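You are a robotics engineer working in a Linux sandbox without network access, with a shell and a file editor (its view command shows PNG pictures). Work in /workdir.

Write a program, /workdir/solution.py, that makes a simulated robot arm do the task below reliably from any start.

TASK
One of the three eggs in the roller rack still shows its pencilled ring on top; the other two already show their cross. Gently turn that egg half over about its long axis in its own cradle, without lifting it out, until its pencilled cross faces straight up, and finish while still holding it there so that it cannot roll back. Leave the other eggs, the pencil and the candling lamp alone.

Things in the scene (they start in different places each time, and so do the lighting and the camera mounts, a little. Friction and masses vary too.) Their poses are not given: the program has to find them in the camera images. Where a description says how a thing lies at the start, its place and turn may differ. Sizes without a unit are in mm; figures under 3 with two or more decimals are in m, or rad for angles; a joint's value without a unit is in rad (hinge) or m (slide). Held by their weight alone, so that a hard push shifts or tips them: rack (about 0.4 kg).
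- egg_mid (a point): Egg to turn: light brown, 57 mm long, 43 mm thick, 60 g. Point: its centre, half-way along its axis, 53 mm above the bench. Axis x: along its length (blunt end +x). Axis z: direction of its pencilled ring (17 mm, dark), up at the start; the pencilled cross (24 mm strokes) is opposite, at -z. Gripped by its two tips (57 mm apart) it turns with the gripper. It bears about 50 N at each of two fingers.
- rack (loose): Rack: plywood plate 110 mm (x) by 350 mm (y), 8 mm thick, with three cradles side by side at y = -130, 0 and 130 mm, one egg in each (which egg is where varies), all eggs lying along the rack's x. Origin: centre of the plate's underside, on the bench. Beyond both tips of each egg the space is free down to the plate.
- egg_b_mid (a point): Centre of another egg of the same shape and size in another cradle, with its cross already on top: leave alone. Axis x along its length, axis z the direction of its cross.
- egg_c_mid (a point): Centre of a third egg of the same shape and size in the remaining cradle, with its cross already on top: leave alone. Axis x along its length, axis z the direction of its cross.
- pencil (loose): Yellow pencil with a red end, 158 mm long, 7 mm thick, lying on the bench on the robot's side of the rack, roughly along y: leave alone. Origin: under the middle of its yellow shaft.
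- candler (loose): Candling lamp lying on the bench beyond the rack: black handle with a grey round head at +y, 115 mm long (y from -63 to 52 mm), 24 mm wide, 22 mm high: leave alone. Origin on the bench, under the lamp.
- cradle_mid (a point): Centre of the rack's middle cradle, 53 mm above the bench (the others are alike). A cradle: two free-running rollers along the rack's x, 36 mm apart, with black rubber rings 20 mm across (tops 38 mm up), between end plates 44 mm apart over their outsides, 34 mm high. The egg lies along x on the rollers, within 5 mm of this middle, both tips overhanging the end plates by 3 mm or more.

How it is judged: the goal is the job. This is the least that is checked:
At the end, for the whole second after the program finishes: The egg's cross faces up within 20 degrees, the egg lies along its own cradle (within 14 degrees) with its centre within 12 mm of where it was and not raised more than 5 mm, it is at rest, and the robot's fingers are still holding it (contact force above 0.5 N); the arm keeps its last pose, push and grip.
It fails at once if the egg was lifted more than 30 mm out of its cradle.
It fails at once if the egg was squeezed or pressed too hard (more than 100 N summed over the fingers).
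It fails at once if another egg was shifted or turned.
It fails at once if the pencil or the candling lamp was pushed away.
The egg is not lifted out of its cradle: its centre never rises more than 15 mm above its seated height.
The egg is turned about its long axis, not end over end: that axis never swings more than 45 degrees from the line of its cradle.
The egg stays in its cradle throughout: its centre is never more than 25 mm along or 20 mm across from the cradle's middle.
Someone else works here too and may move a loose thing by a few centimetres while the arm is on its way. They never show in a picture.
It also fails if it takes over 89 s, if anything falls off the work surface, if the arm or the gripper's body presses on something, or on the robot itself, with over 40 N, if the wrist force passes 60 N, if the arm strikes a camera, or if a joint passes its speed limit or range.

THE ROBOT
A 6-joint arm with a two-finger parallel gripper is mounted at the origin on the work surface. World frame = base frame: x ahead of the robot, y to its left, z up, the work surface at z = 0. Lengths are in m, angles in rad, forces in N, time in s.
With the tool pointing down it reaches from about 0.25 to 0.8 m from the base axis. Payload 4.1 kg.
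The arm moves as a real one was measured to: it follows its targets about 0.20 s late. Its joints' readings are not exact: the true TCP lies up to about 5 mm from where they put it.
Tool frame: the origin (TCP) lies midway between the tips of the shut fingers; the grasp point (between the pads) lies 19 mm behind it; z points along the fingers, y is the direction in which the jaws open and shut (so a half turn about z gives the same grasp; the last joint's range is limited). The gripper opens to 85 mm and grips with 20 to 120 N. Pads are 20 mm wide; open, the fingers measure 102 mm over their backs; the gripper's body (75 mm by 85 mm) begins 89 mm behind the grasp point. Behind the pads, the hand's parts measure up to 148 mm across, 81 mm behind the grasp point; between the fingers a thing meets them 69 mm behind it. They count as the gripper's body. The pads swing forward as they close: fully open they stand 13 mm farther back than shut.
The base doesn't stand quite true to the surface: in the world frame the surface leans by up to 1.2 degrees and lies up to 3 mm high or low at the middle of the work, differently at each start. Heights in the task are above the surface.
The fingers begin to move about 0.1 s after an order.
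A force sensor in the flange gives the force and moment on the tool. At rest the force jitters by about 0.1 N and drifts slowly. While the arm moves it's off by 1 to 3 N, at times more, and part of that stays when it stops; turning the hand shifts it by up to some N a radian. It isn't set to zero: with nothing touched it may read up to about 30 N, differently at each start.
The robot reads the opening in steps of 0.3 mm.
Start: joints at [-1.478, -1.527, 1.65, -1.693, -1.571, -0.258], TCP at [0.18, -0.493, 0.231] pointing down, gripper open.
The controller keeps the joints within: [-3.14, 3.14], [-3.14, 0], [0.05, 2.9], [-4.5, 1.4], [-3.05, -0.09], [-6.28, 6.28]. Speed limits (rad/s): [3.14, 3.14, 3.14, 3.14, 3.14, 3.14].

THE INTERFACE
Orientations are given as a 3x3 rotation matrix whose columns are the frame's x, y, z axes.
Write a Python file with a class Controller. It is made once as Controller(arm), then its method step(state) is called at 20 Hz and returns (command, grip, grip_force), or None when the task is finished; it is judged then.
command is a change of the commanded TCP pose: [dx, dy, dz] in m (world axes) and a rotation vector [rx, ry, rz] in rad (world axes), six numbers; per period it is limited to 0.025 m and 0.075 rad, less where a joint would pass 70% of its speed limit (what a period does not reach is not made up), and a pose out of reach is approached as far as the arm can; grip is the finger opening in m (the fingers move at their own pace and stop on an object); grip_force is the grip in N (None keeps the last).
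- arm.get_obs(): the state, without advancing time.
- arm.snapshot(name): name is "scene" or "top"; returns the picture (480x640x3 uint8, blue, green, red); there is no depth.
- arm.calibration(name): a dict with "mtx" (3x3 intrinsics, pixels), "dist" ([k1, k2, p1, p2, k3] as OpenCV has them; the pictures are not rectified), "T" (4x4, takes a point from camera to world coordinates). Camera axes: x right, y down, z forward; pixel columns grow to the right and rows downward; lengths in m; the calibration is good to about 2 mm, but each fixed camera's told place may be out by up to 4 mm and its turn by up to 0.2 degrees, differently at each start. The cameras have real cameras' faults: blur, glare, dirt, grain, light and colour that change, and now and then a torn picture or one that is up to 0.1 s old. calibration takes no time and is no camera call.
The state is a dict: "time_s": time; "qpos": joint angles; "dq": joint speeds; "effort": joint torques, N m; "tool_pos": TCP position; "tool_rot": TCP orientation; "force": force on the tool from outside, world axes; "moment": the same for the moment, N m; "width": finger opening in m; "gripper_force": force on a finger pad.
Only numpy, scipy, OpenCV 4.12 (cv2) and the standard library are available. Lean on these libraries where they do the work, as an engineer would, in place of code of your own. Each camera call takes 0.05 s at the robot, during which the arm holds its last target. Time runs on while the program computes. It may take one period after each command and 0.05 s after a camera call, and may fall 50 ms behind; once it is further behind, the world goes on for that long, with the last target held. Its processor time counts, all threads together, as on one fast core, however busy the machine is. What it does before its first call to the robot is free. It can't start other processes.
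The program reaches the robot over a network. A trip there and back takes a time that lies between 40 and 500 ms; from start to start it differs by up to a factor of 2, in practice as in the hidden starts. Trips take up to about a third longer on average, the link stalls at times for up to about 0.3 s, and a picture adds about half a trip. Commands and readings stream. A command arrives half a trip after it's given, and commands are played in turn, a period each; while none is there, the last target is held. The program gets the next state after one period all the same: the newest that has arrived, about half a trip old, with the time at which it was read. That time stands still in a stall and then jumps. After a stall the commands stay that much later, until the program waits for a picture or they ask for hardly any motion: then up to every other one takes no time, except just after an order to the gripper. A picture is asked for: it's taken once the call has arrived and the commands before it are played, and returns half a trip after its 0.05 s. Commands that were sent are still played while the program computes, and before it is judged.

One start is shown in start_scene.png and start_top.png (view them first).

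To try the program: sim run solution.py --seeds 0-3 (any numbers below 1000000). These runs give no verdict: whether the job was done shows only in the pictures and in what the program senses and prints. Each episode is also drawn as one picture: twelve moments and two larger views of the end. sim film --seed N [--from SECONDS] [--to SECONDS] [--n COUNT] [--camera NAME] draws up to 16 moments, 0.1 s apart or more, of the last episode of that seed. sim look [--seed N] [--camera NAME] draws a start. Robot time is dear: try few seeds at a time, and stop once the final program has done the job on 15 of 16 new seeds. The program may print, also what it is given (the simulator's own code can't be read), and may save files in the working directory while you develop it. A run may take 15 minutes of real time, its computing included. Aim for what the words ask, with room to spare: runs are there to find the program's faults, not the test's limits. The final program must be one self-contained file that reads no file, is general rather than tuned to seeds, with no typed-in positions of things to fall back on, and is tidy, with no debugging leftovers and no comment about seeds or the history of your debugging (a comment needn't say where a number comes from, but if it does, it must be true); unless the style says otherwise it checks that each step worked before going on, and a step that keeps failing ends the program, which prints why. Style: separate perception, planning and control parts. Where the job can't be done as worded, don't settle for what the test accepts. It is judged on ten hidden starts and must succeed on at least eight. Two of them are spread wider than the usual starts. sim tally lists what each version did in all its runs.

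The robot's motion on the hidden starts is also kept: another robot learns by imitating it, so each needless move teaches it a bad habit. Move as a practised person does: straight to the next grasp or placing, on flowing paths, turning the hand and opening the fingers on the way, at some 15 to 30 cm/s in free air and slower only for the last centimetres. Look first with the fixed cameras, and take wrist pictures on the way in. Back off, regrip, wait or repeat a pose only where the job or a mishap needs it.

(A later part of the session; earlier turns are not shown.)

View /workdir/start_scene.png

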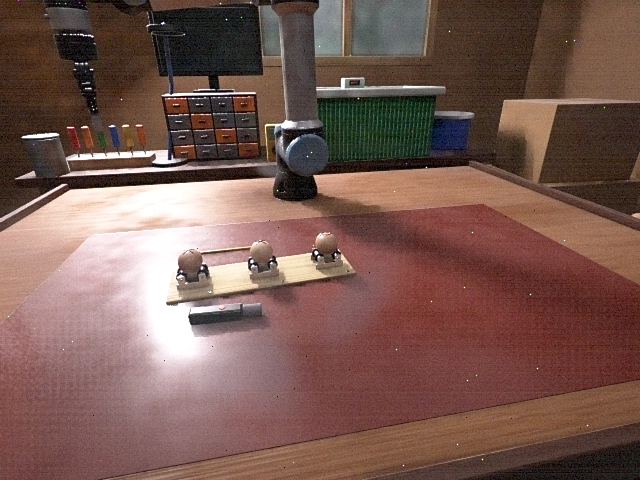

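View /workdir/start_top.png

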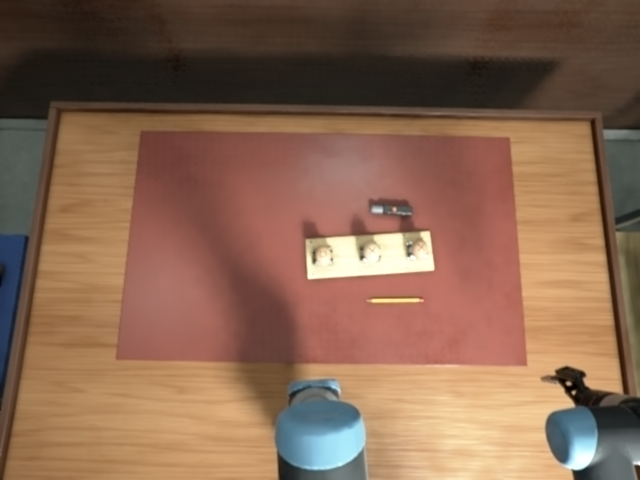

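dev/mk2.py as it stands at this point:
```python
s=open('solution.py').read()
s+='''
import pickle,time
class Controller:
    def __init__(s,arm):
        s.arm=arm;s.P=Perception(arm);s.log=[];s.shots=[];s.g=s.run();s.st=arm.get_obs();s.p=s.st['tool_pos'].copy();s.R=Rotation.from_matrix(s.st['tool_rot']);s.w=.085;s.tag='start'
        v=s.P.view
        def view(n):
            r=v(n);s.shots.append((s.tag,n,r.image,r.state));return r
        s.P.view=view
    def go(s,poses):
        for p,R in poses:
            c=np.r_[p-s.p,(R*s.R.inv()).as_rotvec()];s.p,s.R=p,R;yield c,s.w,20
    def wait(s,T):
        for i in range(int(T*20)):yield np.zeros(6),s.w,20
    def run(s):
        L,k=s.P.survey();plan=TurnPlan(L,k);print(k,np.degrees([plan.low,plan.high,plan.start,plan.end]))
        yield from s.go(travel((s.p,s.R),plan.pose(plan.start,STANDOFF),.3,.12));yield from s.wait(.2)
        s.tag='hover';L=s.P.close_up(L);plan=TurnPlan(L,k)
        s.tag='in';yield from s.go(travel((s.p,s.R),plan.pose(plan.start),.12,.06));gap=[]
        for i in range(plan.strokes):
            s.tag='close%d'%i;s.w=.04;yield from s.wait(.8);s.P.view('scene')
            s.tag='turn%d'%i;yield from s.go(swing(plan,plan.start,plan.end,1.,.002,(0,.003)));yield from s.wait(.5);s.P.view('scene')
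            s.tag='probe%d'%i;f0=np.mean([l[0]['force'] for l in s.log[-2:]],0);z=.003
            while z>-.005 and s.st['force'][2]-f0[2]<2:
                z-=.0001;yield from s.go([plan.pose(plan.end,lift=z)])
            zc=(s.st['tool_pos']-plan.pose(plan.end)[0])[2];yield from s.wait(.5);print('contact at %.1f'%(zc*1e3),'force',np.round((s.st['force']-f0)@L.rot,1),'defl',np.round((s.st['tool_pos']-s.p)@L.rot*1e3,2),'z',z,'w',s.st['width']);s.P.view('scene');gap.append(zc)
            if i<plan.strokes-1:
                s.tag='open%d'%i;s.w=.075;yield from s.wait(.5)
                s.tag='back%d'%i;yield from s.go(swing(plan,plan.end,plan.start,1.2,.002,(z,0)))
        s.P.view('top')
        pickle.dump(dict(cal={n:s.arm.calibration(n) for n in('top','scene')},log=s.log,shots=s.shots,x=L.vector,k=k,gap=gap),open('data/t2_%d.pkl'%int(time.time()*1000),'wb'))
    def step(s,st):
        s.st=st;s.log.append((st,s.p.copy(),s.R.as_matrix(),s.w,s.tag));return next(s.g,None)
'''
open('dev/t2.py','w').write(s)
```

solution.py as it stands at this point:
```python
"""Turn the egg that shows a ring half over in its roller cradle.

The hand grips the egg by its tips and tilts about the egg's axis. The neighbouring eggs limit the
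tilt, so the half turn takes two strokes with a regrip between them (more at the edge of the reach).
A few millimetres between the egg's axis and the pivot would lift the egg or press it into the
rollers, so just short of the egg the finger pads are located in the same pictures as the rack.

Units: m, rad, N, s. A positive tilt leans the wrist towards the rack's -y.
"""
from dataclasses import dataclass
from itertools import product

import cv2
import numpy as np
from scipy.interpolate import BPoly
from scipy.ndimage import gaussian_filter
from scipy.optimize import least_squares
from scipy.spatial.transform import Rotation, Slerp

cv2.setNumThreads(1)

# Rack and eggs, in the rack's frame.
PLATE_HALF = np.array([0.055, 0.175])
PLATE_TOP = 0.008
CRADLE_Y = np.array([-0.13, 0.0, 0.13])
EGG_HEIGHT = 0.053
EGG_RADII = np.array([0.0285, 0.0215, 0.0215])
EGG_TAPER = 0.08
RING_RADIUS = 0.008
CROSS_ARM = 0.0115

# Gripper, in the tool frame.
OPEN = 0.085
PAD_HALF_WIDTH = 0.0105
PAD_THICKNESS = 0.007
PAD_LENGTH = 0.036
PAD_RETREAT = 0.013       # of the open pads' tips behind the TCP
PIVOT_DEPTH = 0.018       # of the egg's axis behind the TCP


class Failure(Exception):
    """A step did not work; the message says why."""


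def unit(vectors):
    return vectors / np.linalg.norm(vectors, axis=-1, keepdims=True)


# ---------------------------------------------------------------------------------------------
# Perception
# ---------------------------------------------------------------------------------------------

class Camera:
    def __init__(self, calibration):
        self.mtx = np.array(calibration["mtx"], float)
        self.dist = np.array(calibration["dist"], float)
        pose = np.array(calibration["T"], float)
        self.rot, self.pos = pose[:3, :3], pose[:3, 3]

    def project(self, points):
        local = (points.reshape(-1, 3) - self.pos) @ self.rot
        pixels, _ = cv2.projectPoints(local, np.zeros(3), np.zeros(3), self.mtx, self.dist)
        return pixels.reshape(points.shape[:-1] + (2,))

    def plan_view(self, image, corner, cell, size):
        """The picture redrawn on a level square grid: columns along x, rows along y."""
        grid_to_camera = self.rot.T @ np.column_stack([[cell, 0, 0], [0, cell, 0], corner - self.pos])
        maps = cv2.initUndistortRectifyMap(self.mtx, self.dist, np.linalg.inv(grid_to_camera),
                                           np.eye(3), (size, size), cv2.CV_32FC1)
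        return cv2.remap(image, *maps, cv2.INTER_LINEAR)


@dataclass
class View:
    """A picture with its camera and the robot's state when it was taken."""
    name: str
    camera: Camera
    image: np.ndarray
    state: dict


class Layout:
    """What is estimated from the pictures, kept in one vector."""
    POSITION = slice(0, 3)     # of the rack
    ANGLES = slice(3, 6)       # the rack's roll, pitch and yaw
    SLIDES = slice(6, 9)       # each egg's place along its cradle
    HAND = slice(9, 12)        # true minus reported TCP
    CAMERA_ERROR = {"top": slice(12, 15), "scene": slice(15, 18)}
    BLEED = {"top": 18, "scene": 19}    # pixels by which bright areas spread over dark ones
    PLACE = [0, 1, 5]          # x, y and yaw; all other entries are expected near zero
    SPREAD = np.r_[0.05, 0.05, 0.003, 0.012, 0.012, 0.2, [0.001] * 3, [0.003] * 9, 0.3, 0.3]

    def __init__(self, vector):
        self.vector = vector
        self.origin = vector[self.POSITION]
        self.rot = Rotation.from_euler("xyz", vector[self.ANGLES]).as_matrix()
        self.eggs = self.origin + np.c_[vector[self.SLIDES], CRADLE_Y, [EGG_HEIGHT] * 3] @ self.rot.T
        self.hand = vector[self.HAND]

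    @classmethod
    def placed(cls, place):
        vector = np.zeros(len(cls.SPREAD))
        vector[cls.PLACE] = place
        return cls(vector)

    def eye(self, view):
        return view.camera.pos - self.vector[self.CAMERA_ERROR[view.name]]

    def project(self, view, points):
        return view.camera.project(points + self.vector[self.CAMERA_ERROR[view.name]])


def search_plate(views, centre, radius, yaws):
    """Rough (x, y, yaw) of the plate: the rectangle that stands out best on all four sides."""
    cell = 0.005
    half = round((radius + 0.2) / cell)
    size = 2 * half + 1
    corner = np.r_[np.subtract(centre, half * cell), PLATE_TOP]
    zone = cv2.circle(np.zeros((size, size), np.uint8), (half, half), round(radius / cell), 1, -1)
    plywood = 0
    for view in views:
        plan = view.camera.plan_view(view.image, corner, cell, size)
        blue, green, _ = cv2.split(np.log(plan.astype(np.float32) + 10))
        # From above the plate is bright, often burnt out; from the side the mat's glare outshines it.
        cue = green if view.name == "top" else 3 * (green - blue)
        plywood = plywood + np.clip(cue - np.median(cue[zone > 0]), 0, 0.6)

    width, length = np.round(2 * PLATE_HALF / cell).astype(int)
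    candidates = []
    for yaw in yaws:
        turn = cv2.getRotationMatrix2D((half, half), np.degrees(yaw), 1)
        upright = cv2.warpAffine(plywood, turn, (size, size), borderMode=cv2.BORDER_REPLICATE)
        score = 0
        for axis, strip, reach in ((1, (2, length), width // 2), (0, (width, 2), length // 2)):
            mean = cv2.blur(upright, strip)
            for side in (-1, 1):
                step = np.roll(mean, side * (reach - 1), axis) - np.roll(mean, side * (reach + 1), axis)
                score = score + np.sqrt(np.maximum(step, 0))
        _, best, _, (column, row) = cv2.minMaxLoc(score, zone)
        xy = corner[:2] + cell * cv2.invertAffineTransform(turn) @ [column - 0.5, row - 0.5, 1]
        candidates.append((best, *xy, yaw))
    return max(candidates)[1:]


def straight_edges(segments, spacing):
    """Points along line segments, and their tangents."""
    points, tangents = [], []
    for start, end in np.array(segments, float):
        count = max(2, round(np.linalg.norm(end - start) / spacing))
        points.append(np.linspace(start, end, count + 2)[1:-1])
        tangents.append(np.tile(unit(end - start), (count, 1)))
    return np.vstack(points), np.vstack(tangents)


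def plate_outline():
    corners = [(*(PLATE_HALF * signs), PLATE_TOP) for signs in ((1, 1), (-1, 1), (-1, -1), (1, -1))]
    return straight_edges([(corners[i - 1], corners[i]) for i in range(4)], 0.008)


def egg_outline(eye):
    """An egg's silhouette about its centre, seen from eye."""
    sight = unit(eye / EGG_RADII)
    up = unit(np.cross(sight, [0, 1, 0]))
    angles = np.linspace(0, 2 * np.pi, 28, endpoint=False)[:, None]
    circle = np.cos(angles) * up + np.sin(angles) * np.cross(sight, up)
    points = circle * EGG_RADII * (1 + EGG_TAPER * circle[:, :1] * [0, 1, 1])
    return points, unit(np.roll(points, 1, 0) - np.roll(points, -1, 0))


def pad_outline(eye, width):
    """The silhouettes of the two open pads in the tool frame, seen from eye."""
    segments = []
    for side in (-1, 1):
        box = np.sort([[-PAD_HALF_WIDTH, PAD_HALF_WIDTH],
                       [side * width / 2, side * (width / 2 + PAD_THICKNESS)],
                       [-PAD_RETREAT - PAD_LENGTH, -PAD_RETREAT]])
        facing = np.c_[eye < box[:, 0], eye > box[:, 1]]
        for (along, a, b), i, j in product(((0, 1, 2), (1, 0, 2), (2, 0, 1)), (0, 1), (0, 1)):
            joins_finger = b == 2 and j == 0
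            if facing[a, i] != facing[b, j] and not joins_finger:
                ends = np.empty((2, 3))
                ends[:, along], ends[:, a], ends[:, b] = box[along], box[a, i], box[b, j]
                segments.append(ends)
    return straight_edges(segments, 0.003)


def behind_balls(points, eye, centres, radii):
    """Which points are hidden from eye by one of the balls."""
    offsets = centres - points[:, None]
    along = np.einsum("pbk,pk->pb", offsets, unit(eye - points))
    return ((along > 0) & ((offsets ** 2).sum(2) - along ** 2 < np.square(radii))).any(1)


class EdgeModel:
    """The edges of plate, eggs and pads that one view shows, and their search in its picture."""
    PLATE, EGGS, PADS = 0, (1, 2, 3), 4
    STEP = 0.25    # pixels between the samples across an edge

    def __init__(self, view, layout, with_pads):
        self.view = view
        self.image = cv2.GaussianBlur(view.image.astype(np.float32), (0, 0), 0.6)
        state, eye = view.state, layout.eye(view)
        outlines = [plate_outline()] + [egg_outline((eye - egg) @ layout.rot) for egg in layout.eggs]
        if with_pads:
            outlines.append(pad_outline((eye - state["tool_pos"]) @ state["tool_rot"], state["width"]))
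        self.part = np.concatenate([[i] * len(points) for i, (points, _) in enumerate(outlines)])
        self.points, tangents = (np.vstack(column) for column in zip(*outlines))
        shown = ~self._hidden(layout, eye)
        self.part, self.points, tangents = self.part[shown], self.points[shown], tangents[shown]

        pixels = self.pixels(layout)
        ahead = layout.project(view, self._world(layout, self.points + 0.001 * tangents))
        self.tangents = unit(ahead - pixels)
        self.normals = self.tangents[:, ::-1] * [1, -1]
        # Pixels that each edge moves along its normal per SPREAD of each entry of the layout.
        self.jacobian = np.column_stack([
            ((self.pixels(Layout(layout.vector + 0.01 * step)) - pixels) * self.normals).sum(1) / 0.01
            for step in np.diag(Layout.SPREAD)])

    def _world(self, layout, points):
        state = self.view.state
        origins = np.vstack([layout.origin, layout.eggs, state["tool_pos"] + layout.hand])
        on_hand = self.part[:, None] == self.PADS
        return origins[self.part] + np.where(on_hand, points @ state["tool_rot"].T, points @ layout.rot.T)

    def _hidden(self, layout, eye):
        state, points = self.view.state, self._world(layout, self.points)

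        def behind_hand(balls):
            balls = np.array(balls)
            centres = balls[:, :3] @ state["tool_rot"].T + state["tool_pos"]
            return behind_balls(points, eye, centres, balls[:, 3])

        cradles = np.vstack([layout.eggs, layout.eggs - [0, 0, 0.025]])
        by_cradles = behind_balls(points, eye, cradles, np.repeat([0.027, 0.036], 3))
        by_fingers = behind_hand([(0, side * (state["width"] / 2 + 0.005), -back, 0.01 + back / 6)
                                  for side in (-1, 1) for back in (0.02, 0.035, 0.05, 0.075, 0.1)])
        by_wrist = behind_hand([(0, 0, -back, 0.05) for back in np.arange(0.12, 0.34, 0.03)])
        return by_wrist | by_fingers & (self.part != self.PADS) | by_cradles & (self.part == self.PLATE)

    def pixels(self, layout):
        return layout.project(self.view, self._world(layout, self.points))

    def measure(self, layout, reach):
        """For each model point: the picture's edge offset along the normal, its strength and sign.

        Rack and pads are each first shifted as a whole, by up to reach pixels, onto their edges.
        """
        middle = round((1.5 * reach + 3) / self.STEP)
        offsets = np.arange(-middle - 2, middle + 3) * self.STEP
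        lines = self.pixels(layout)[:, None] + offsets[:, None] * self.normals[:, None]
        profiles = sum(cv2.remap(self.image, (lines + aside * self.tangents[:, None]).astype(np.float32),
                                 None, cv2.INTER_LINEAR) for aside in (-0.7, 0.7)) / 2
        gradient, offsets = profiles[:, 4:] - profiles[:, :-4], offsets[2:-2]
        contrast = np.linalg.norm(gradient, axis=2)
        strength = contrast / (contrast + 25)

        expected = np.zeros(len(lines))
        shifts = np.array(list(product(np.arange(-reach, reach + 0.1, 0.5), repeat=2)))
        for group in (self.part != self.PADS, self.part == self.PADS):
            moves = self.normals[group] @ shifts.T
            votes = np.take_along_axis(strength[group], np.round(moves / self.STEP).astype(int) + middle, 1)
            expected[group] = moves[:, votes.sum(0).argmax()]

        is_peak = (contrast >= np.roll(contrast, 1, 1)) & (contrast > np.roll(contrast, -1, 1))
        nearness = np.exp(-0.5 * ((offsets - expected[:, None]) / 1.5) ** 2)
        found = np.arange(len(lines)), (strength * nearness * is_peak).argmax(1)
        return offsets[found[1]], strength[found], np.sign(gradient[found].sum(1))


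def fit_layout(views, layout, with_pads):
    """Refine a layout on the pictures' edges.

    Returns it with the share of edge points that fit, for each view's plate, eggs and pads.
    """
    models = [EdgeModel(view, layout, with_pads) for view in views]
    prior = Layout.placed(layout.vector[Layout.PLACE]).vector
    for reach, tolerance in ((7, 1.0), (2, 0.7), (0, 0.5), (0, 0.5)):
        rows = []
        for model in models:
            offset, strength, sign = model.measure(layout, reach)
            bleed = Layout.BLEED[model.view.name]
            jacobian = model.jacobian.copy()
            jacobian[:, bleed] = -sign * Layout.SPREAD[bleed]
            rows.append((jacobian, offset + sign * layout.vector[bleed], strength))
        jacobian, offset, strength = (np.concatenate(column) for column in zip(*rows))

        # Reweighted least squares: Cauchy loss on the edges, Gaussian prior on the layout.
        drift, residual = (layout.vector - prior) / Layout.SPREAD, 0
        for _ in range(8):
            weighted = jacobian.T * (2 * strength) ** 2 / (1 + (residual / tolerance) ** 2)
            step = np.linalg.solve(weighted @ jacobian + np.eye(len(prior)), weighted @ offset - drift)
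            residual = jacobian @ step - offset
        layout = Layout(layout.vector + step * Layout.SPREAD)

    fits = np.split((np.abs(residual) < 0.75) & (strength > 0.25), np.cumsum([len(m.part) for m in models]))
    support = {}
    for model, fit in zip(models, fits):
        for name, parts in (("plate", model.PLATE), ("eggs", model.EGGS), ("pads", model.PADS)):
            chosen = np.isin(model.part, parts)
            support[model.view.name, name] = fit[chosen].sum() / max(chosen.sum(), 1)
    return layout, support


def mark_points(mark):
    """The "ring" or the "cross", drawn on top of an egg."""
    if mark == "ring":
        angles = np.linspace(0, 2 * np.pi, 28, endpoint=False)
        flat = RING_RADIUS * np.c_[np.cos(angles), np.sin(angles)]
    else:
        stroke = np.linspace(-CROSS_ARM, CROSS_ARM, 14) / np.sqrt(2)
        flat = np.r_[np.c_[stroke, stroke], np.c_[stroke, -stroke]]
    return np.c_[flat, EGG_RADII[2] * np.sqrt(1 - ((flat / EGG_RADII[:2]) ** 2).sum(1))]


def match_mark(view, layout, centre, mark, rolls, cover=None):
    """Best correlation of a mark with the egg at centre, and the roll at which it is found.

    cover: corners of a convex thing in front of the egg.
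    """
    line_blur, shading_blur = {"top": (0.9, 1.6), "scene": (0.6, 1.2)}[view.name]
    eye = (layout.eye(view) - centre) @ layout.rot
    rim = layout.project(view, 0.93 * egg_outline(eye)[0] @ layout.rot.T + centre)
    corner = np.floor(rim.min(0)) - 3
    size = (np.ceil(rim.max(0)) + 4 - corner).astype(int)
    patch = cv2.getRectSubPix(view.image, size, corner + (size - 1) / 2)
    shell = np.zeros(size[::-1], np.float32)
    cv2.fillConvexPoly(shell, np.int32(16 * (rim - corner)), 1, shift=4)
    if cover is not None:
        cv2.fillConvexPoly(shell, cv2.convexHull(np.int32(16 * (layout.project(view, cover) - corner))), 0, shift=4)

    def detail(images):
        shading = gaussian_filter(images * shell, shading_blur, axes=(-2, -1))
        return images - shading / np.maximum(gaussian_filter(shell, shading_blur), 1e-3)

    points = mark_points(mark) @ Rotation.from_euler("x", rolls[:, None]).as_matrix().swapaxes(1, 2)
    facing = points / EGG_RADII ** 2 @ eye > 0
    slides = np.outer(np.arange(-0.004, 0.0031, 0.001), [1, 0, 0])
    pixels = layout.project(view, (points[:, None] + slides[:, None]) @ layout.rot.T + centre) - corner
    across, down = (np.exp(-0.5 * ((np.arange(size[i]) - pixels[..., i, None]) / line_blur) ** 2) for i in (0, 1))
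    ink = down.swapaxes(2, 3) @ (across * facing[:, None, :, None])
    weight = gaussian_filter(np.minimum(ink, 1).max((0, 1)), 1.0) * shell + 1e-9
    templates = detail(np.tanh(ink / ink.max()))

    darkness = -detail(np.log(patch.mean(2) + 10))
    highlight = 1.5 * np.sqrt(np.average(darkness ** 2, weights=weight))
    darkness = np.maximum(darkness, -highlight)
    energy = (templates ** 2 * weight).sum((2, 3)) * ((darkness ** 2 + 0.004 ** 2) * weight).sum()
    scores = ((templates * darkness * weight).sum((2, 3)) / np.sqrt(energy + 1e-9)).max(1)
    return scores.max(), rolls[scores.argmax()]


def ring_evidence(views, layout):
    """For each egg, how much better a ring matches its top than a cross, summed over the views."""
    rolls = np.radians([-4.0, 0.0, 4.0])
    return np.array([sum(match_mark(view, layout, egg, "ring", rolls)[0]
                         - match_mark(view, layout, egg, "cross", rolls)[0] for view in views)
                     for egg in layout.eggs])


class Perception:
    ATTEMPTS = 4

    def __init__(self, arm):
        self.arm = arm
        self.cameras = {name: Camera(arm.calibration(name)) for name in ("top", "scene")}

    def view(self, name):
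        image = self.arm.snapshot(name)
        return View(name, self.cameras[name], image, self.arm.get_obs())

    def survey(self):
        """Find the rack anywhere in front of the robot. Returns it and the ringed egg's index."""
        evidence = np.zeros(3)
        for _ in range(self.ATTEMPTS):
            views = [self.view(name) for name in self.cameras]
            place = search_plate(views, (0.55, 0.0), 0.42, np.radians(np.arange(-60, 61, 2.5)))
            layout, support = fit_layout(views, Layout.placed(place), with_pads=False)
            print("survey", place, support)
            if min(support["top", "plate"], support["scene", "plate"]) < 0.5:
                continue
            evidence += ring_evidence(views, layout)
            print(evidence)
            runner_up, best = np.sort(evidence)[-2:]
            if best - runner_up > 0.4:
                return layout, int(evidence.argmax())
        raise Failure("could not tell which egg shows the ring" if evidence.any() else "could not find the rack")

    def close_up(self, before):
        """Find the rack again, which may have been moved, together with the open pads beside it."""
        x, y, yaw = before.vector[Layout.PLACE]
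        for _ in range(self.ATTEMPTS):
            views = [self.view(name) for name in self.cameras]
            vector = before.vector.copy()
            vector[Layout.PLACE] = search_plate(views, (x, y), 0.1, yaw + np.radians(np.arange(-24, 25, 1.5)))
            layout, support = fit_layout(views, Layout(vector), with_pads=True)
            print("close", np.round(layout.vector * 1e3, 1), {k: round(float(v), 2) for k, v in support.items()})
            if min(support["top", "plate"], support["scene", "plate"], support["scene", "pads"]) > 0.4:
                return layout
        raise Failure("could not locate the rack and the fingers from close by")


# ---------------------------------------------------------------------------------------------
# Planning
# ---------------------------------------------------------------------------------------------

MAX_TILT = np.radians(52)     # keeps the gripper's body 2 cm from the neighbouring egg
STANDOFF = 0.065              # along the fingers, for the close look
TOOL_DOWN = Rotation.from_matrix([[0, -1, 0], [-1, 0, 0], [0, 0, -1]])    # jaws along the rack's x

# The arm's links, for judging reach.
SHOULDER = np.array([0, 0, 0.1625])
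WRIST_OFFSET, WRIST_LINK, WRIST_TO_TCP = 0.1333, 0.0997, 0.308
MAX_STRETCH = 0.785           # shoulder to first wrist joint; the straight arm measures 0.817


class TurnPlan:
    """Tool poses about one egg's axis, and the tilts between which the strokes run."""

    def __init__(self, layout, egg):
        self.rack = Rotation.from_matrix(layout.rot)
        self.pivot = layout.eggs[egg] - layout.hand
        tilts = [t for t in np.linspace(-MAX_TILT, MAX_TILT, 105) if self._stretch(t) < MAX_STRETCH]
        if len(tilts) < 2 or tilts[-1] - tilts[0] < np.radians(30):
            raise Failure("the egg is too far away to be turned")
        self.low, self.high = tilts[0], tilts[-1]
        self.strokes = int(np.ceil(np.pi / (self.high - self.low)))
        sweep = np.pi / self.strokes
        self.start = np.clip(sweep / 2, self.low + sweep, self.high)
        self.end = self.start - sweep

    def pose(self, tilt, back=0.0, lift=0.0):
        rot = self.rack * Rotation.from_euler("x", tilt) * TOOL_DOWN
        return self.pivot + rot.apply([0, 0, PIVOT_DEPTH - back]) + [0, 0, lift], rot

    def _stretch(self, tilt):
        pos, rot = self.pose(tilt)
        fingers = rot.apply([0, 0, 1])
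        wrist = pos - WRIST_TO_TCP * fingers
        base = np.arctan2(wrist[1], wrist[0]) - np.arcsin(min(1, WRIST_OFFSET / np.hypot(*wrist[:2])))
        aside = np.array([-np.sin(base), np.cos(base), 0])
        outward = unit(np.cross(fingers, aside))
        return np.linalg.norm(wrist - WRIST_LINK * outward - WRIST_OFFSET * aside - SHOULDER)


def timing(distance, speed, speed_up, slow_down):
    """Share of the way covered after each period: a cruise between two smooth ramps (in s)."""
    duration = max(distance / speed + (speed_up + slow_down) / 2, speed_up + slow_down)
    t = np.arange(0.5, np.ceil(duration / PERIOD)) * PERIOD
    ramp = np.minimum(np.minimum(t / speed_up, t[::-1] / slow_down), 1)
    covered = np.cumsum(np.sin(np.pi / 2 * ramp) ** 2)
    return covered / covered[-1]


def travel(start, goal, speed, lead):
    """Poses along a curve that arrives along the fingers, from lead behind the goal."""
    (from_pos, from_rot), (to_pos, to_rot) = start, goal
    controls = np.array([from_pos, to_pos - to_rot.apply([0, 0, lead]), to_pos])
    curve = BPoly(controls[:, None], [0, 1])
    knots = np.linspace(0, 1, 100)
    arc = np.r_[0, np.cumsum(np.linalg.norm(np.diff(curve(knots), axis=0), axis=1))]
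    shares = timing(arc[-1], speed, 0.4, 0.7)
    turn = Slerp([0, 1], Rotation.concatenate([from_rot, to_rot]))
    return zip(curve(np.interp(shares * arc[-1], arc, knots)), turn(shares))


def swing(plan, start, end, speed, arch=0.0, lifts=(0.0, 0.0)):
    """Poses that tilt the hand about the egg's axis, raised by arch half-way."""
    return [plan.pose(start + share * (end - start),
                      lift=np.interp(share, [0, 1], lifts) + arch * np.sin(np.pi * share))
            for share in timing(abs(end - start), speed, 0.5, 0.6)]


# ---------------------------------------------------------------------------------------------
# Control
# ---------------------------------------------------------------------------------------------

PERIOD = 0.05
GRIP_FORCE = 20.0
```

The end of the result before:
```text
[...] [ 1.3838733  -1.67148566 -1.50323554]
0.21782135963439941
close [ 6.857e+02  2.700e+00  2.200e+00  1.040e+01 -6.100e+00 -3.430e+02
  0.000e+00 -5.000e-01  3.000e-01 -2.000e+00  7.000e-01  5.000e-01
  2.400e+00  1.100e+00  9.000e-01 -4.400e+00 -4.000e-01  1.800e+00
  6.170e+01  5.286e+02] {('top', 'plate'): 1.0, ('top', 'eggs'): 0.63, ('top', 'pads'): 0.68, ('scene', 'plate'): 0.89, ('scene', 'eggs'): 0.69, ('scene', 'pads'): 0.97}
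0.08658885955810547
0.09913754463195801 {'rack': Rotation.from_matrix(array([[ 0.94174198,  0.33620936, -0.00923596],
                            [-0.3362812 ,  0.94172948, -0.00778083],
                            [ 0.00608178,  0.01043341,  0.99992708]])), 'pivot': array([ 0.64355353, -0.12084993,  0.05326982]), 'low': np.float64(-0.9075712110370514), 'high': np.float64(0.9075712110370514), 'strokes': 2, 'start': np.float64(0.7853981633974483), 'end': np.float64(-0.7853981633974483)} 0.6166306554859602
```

```bash
cd /workdir; sed -i 's/^import pickle,time$/import pickle,time;np.set_printoptions(suppress=True,linewidth=200)/' dev/mk2.py; sed -i 's/print("survey", place, support)/print("survey", np.round(place,3), np.round(list(support.values()),2))/' solution.py; python3 dev/mk2.py; sim run dev/t2.py --seeds 1-4
```

```text
seed 1: ran (22.72 s, 0.23 s of it while the program computed)
  peaks (forces smoothed over 0.04 s; joint_speed as a share of its limit): {'wrist_N': 6.17, 'joint_speed': 0.37}
  printed:
    survey [0.468 0.202 0.305] [1.   0.67 0.   1.   0.86 0.  ]
    [-1.4933844   1.37465812 -0.86157   ]
    1 [-52.  52.  45. -45.]
    close [474.5 195.9  -0.4   5.6   3.8 315.3  -1.2  -1.3  -0.8  -5.    2.7  -0.2  -3.3   3.9   2.9  -1.6  -1.3  -3.5 123.  354.7] {('top', 'plate'): 0.88, ('top', 'eggs'): 0.74, ('top', 'pads'): 0.74, ('scene', 'plate'): 0.97, ('scene', 'eggs'): 0.83, ('scene', 'pads'): 0.82}
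    contact at 1.9 force [-0.5  2.1  4.2] defl [0.15 0.12 0.27] z 0.0011000000000000014 w 0.054826
    contact at -1.3 force [-1.8  2.   5.8] defl [0.15 0.1  0.34] z -0.0020999999999999994 w 0.054826
seed 2: ran (22.23 s, 0.42 s of it while the program computed)
  peaks (forces smoothed over 0.04 s; joint_speed as a share of its limit): {'wrist_N': 6.44, 'joint_speed': 0.36}
  printed:
    survey [ 0.581 -0.128 -0.305] [1.   0.74 0.   0.73 0.7  0.  ]
    [ 1.49224828 -0.61106694 -0.53638458]
    0 [-52.  52.  45. -45.]
    close [ 576.4 -130.5   -2.4   17.    -1.7 -287.9   -0.4    0.2   -0.3   -1.2    2.4    0.9    3.     0.8    2.5   -4.2    1.6   -4.    67.9  151.8] {('top', 'plate'): 1.0, ('top', 'eggs'): 0.71, ('top', 'pads'): 0.71, ('scene', 'plate'): 0.93, ('scene', 'eggs'): 0.85, ('scene', 'pads'): 0.97}
    contact at 2.0 force [-0.7  2.7  4.7] defl [0.19 0.08 0.38] z 0.0011000000000000014 w 0.054826
    contact at 0.1 force [-1.7  2.8  6.3] defl [0.22 0.02 0.55] z -0.0008999999999999991 w 0.054826
seed 3: ran (22.81 s, 0.34 s of it while the program computed)
  peaks (forces smoothed over 0.04 s; joint_speed as a share of its limit): {'wrist_N': 6.4, 'joint_speed': 0.36}
  printed:
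    survey [ 0.575 -0.162  0.044] [1.   0.7  0.   0.78 0.58 0.  ]
    [-1.28730679 -0.98664607  0.28397761]
    2 [-52.  52.  45. -45.]
    close [ 576.1 -160.6   -2.8   19.6   16.9   64.7   -0.1    0.2   -0.5   -0.7   -1.     1.7   -1.4   -1.6    0.4    0.7    0.6   -1.5  191.2 -260.6] {('top', 'plate'): 0.94, ('top', 'eggs'): 0.5, ('top', 'pads'): 0.71, ('scene', 'plate'): 0.69, ('scene', 'eggs'): 0.58, ('scene', 'pads'): 0.83}
    contact at 0.3 force [-2.3  3.4  5.6] defl [0.17 0.08 0.42] z -0.0004999999999999989 w 0.054826
    contact at 0.2 force [-2.3  3.8  4.8] defl [0.14 0.08 0.35] z -0.000599999999999999 w 0.054826
seed 4: ran (22.88 s, 0.27 s of it while the program computed)
  peaks (forces smoothed over 0.04 s; joint_speed as a share of its limit): {'wrist_N': 5.25, 'joint_speed': 0.37}
  printed:
    survey [ 0.709 -0.037 -0.305] [1.   0.71 0.   1.   0.88 0.  ]
    [-1.39846414  1.50382164 -1.51091304]
    1 [-52.  52.  45. -45.]
    close [ 711.8  -34.7   -0.1   -1.2   -2.9 -298.6   -0.    -0.8   -0.6   -4.3    0.3   -0.2   -2.1   -1.2   -0.8   -2.2    1.5    0.5  -26.1  473.7] {('top', 'plate'): 1.0, ('top', 'eggs'): 0.81, ('top', 'pads'): 0.84, ('scene', 'plate'): 0.96, ('scene', 'eggs'): 0.86, ('scene', 'pads'): 0.92}
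    contact at 1.7 force [-0.8  3.3  4.9] defl [0.15 0.23 0.54] z 0.0007000000000000012 w 0.054826
    contact at 1.6 force [-0.7  2.8  4.7] defl [0.13 0.24 0.47] z 0.0007000000000000012 w 0.054826
seed 1 drawn, picture: /workdir/pics/film_7_1.png
seed 2 drawn, picture: /workdir/pics/film_7_2.png
seed 3 drawn, picture: /workdir/pics/film_7_3.png
seed 4 drawn, picture: /workdir/pics/film_7_4.png
4 run
```

```bash
cd /workdir; cat > dev/v2.py <<'E'
import sys,glob,pickle,time;sys.path.insert(0,'.')
from solution import *
np.set_printoptions(precision=1,suppress=True,linewidth=200)
def crop(im,c,r,S):
    u,v=np.round(c).astype(int);return cv2.resize(cv2.copyMakeBorder(im,r,r,r,r,0)[v:v+2*r,u:u+2*r],(S,S),interpolation=cv2.INTER_CUBIC),lambda p:tuple(((p-[u-r-.5,v-r-.5])*S/(2*r)).astype(int))
def load(f):
    d=pickle.load(open(f,'rb'));d['cams']={n:Camera(c) for n,c in d['cal'].items()};d['views']=[(t,View(n,d['cams'][n],im,st)) for t,n,im,st in d['shots']];return d
if __name__=='__main__':
  A=[];B=[]
  for f in sorted(glob.glob('data/t2_*'))[-4:]:
    d=load(f);L=Layout(d['x']);e=L.eggs[d['k']];print(f,L.origin*1e3,d['gap']);row=[];r2=[]
    for t,v in d['views']:
        if t=='hover':
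            m=EdgeModel(v,L,True)
            for c,r,S in([(e+[0,-.02,.02],36,450)] if v.name=='top' else [(e+[0,-.02,.02],42,450),(L.origin,110,450)])+([(L.origin,80,450)] if v.name=='top' else []):
                i,g=crop(v.image,L.project(v,c),r,S)
                for p in m.pixels(L):cv2.circle(i,g(p),1,(0,255,0),-1)
                row.append(i)
        if v.name=='scene' and t!='start':
            i,g=crop(v.image,L.project(v,e),int(.045*349/np.linalg.norm(e-v.camera.pos)),270);cv2.putText(i,t,(3,15),0,.5,(0,255,0))
            for p in L.project(v,egg_outline((L.eye(v)-e)@L.rot)[0]@L.rot.T+e):cv2.circle(i,g(p),1,(0,255,0),-1)
            r2.append(i)
    A.append(np.hstack(row[-4:]));B.append(np.hstack(r2[-7:]))
  cv2.imwrite('dev/a.png',np.vstack(A));cv2.imwrite('dev/b.png',np.vstack(B))
E
python3 dev/v2.py
```

View /workdir/dev/a.png

View /workdir/dev/b.png

```text
data/t2_1799224988168.pkl [ 576.4 -130.5   -2.4] [np.float64(0.002007956876322735), np.float64(6.03157514203409e-05)]
data/t2_1799224988893.pkl [ 576.1 -160.6   -2.8] [np.float64(0.0003319740406147048), np.float64(0.00019111313963951493)]
data/t2_1799224994767.pkl [474.5 195.9  -0.4] [np.float64(0.0018820931820757378), np.float64(-0.0013091883373897231)]
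data/t2_1799224994864.pkl [711.8 -34.7  -0.1] [np.float64(0.0017139173006615188), np.float64(0.001636576412196028)]
```

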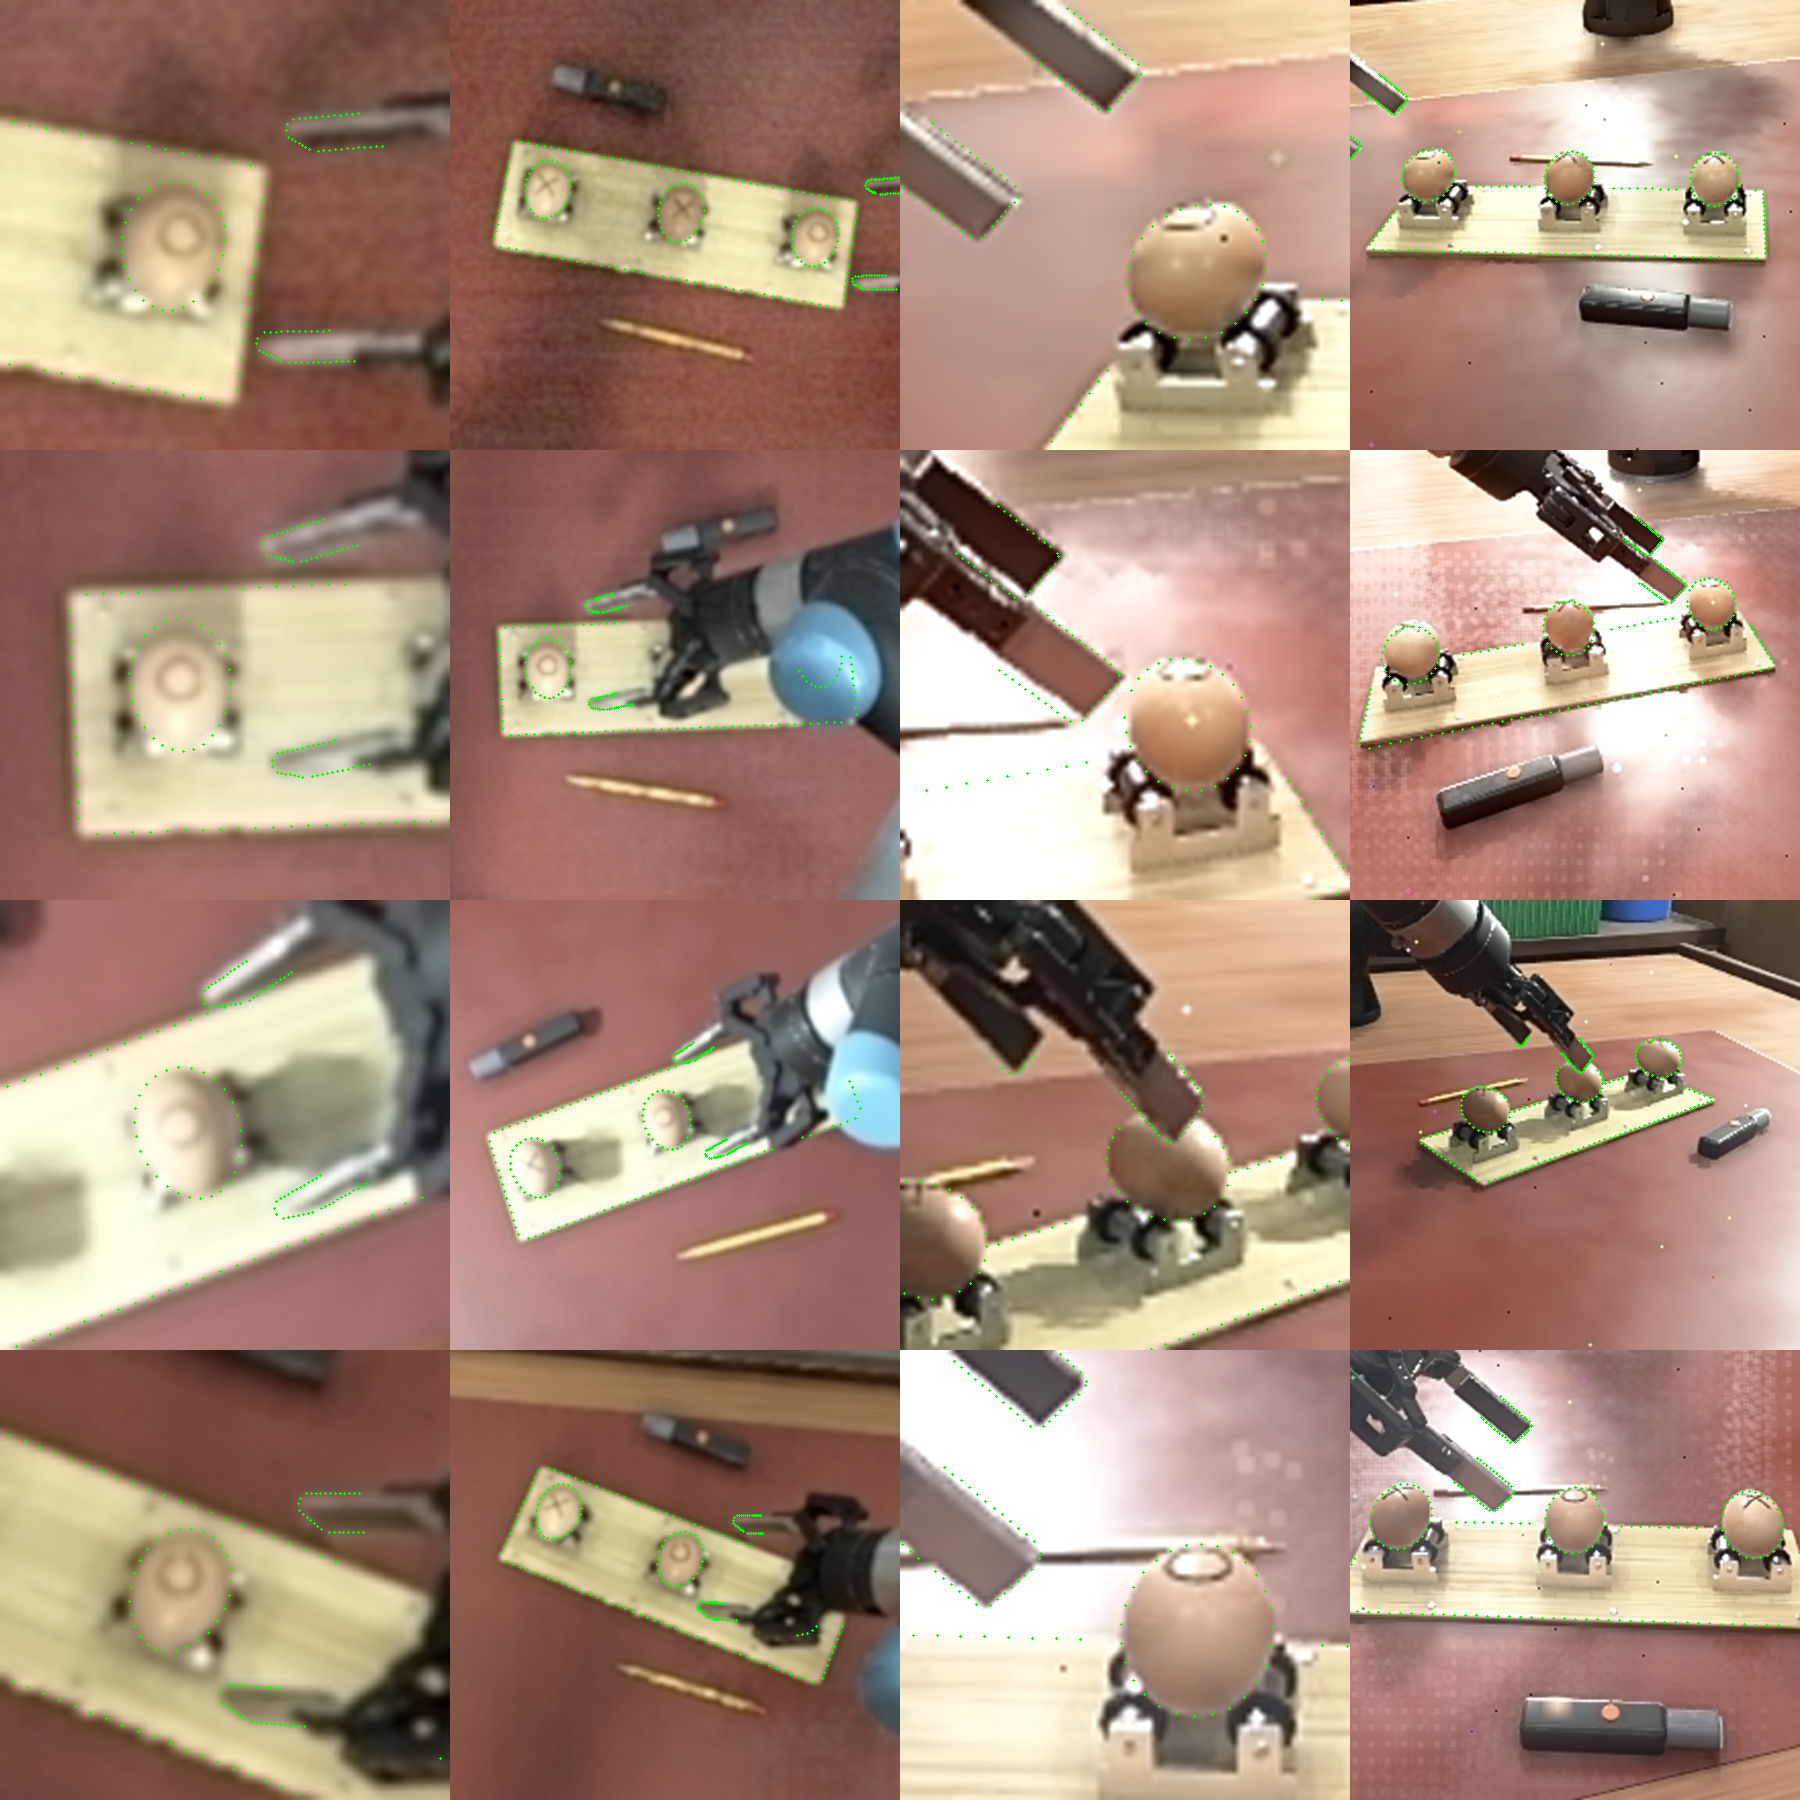

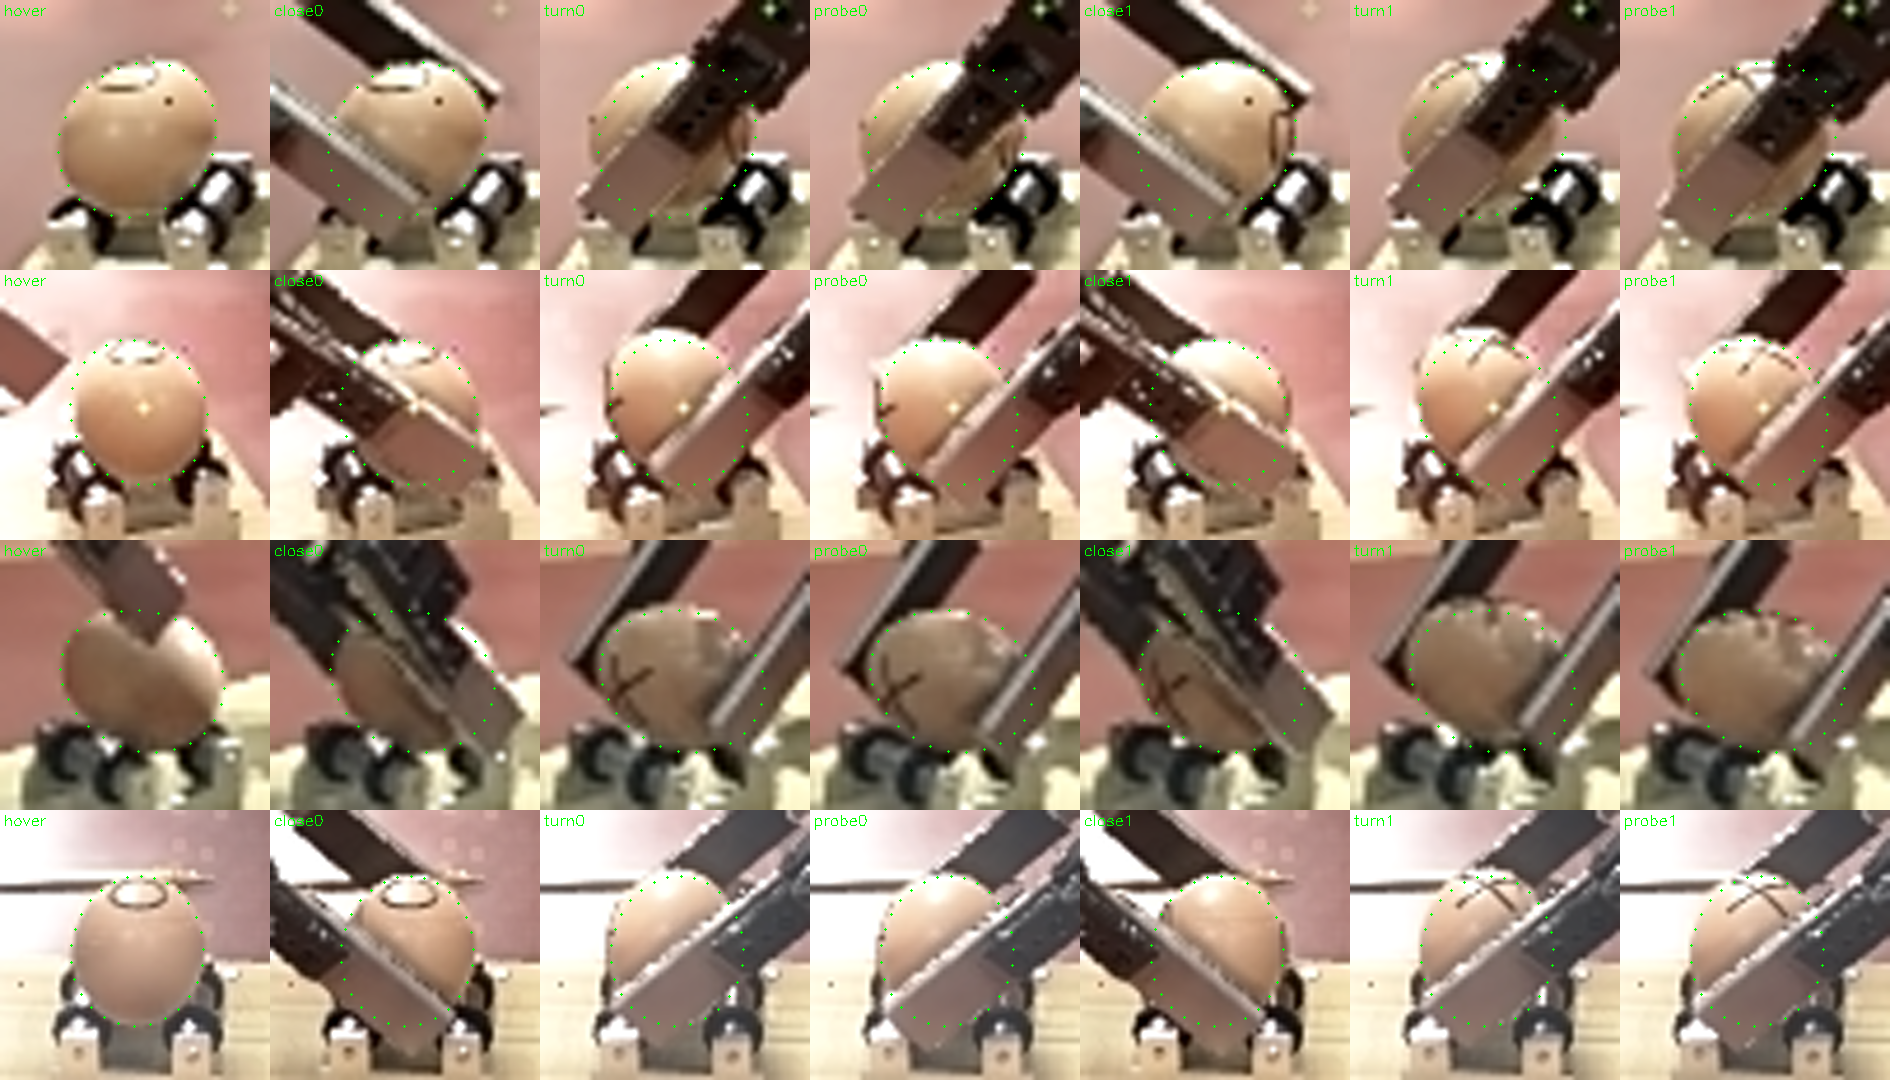

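```bash
cd /workdir; python3 - <<'E'
s=open('solution.py').read()
a=s.index('def plate_outline');b=s.index('def egg_outline')
s=s[:a]+'''def plate_outline(eye):
    """The rim of the plate's top, and the foot of the sides that are turned well towards eye."""
    corners = PLATE_HALF * np.array([(1, 1), (-1, 1), (-1, -1), (1, -1)])
    segments = []
    for start, end in zip(corners, np.roll(corners, 1, 0)):
        side_shows = unit(start + end) @ unit(eye)[:2] > 0.55
        for height in (PLATE_TOP, 0) if side_shows else (PLATE_TOP,):
            segments.append([(*start, height), (*end, height)])
    return straight_edges(segments, 0.008)


'''+s[b:]
s=s.replace("outlines = [plate_outline()] + [egg_outline","outlines = [plate_outline((eye - layout.origin) @ layout.rot)]\n        outlines += [egg_outline")
s=s.replace("(0, 0, -back, 0.05) for back in np.arange(0.12, 0.34, 0.03)","(0, 0, -back, 0.04 + back / 12) for back in np.arange(0.13, 0.36, 0.03)")
s=s.replace("    return layout, support\n","    support['res']=[(m.view.name,m.part,r,w) for m,r,w in zip(models,*(np.split(a,np.cumsum([len(m.part) for m in models])) for a in (residual,strength)))] #DEV\n    return layout, support\n")
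open('dev/sol_dev.py','w').write(s)
open('solution.py','w').write(''.join(l for l in s.splitlines(True) if '#DEV' not in l))
E
cat > dev/e6.py <<'E'
import sys,glob,pickle,time;sys.path[:0]=['.','dev']
from v2 import load
import sol_dev as S
from sol_dev import *
D=[load(f) for f in sorted(glob.glob('data/t2_*'))]
np.set_printoptions(precision=2,suppress=True,linewidth=200)
for d in D:
    L=Layout(d['x']);plan=TurnPlan(L,d['k']);prev=0
    for st,p,R,w,tag in d['log']:
        if st['width']<.0575<=prev:print(tag,(st['tool_pos']-st['tool_rot'][:,2]*PIVOT_DEPTH-plan.pivot)@L.rot*1e3,np.degrees((Rotation.from_matrix(st['tool_rot'])*Rotation.from_matrix(R).inv()).magnitude()),st['width'])
        prev=st['width']
    vs=[v for t,v in d['views'] if t=='start'][-2:];L0,s0=fit_layout(vs,Layout.placed(search_plate(vs,(.55,0),.42,np.radians(np.arange(-60,61,2.5)))),False);d['L0']=L0
    d['vh']=vh=[v for t,v in d['views'] if t=='hover'][-2:];L1,s1=fit_layout(vh,L0,True)
    for l,s in((L0,s0),(L1,s1)):print(l.vector*1e3,np.array(list(s.values())[:6]))
    print('   pivot change',(L1.eggs[d['k']]-L1.hand-plan.pivot)@L.rot*1e3,np.array(d['gap'])*1e3)
def ev(parts):
    o={'top':[],'scene':[]};bl=[]
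    for d in D:
        L,s=fit_layout(d['vh'],d['L0'],True);bl.append(L.vector[18:])
        for n,p,r,w in s['res']:m=np.isin(p,parts);o[n].append(np.mean(w[m]/(1+(r[m]/.5)**2)))
    return np.r_[np.mean(o['top']),np.mean(o['scene']),np.mean(bl,0)].round(3).tolist()
for hw in(.0095,.010,.0105,.011):
    for th in(.005,.006,.007,.008):
        S.PAD_HALF_WIDTH,S.PAD_THICKNESS=hw,th;print(hw,th,ev([4]))
S.PAD_HALF_WIDTH,S.PAD_THICKNESS=.0105,.0065
for t in(0,.04,.08,.12,.16):S.EGG_TAPER=t;print(t,ev([1,2,3]))
E
python3 dev/e6.py
```

```text
close0 [ 0.15 -0.17  0.24] 0.032332545574364345 0.054826
close1 [ 0.08 -0.12  0.05] 0.17638119725706755 0.054826
[ 575.63 -129.35   -2.46   17.98   -3.26 -286.75   -0.32    0.11    0.21    0.      0.      0.      3.9    -0.57    1.72   -3.92    0.56   -4.19   62.84  208.27] [0.99 0.77 0.   0.82 0.82 0.  ]
[ 576.32 -130.36   -2.43   18.32   -3.15 -286.99   -0.42   -0.01   -0.17   -1.31    2.3     0.75    3.13    0.7     2.41   -4.43    1.59   -4.09   59.1   207.53] [0.99 0.73 0.73 0.81 0.82 0.97]
   pivot change [-0.05  0.17 -0.12] [2.01 0.06]
close0 [ 0.07 -0.12  0.16] 0.018165858129891597 0.054826
close1 [ 0.04 -0.13  0.01] 0.17416512421143146 0.054826
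[ 573.02 -161.1    -2.73    7.1   -17.27   55.79   -0.22   -0.19    0.27    0.      0.      0.      1.81   -1.48    0.56   -1.81    1.48   -3.29   80.76  266.76] [1.   0.68 0.   0.9  0.81 0.  ]
[ 574.45 -161.21   -3.26    4.8   -22.43   58.57   -0.23   -0.69   -0.2    -2.52    0.6     0.54    0.56   -1.19    0.19   -3.07    1.79   -2.91  105.4   405.31] [0.95 0.46 0.73 0.89 0.84 0.79]
   pivot change [-0.98 -1.38 -1.21] [0.33 0.19]
close0 [ 0.14 -0.14  0.19] 0.02593567251666294 0.054826
close1 [-0.01 -0.03 -0.05] 0.19802897755966534 0.054826
[471.75 197.94  -1.38   6.28  10.24 314.46  -1.15  -1.12  -0.72   0.     0.     0.    -0.72   3.06   1.2    0.73  -3.07  -2.58 158.8  233.51] [1.   0.67 0.   0.92 0.86 0.  ]
[474.92 195.7   -0.49   5.74   6.48 315.26  -0.82  -1.29  -0.86  -4.88   2.75  -0.04  -3.72   4.26   2.36  -1.14  -1.52  -2.89 163.61 270.16] [0.89 0.73 0.68 0.88 0.82 0.8 ]
   pivot change [ 0.32 -0.36 -0.32] [ 1.88 -1.31]
close0 [ 0.01 -0.13  0.13] 0.0022675827608591285 0.05552
close1 [ 0.09 -0.14  0.05] 0.1737784855307341 0.054826
[ 709.76  -34.54   -0.29   -2.43   -0.75 -297.04    0.12   -0.5    -0.66    0.      0.      0.      0.02   -1.21   -1.03   -0.01    1.22    0.75   13.96  292.16] [1.   0.74 0.   0.96 0.87 0.  ]
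[ 711.9   -34.64   -0.17   -1.29   -1.93 -297.92    0.28   -0.81   -0.69   -4.28    0.26   -0.23   -2.04   -1.15   -0.9    -2.23    1.41    0.51  -13.82  444.96] [1.   0.75 0.86 0.94 0.92 0.86]
   pivot change [ 0.04  0.11 -0.06] [1.71 1.64]
0.0095 0.005 [0.355, 0.513, 0.099, 0.235]
0.0095 0.006 [0.345, 0.566, 0.091, 0.253]
0.0095 0.007 [0.382, 0.577, 0.066, 0.295]
0.0095 0.008 [0.383, 0.601, 0.074, 0.292]
0.01 0.005 [0.347, 0.493, 0.106, 0.272]
0.01 0.006 [0.339, 0.508, 0.077, 0.313]
0.01 0.007 [0.377, 0.558, 0.07, 0.311]
0.01 0.008 [0.377, 0.556, 0.071, 0.334]
0.0105 0.005 [0.341, 0.465, 0.104, 0.298]
0.0105 0.006 [0.327, 0.5, 0.061, 0.32]
0.0105 0.007 [0.378, 0.521, 0.079, 0.332]
0.0105 0.008 [0.358, 0.51, 0.062, 0.334]
0.011 0.005 [0.331, 0.423, 0.102, 0.318]
0.011 0.006 [0.33, 0.464, 0.068, 0.332]
0.011 0.007 [0.373, 0.469, 0.078, 0.327]
0.011 0.008 [0.341, 0.462, 0.064, 0.316]
0 [0.294, 0.412, 0.071, 0.34]
0.04 [0.3, 0.411, 0.066, 0.333]
0.08 [0.309, 0.418, 0.075, 0.328]
0.12 [0.308, 0.405, 0.082, 0.329]
0.16 [0.305, 0.394, 0.08, 0.321]
```

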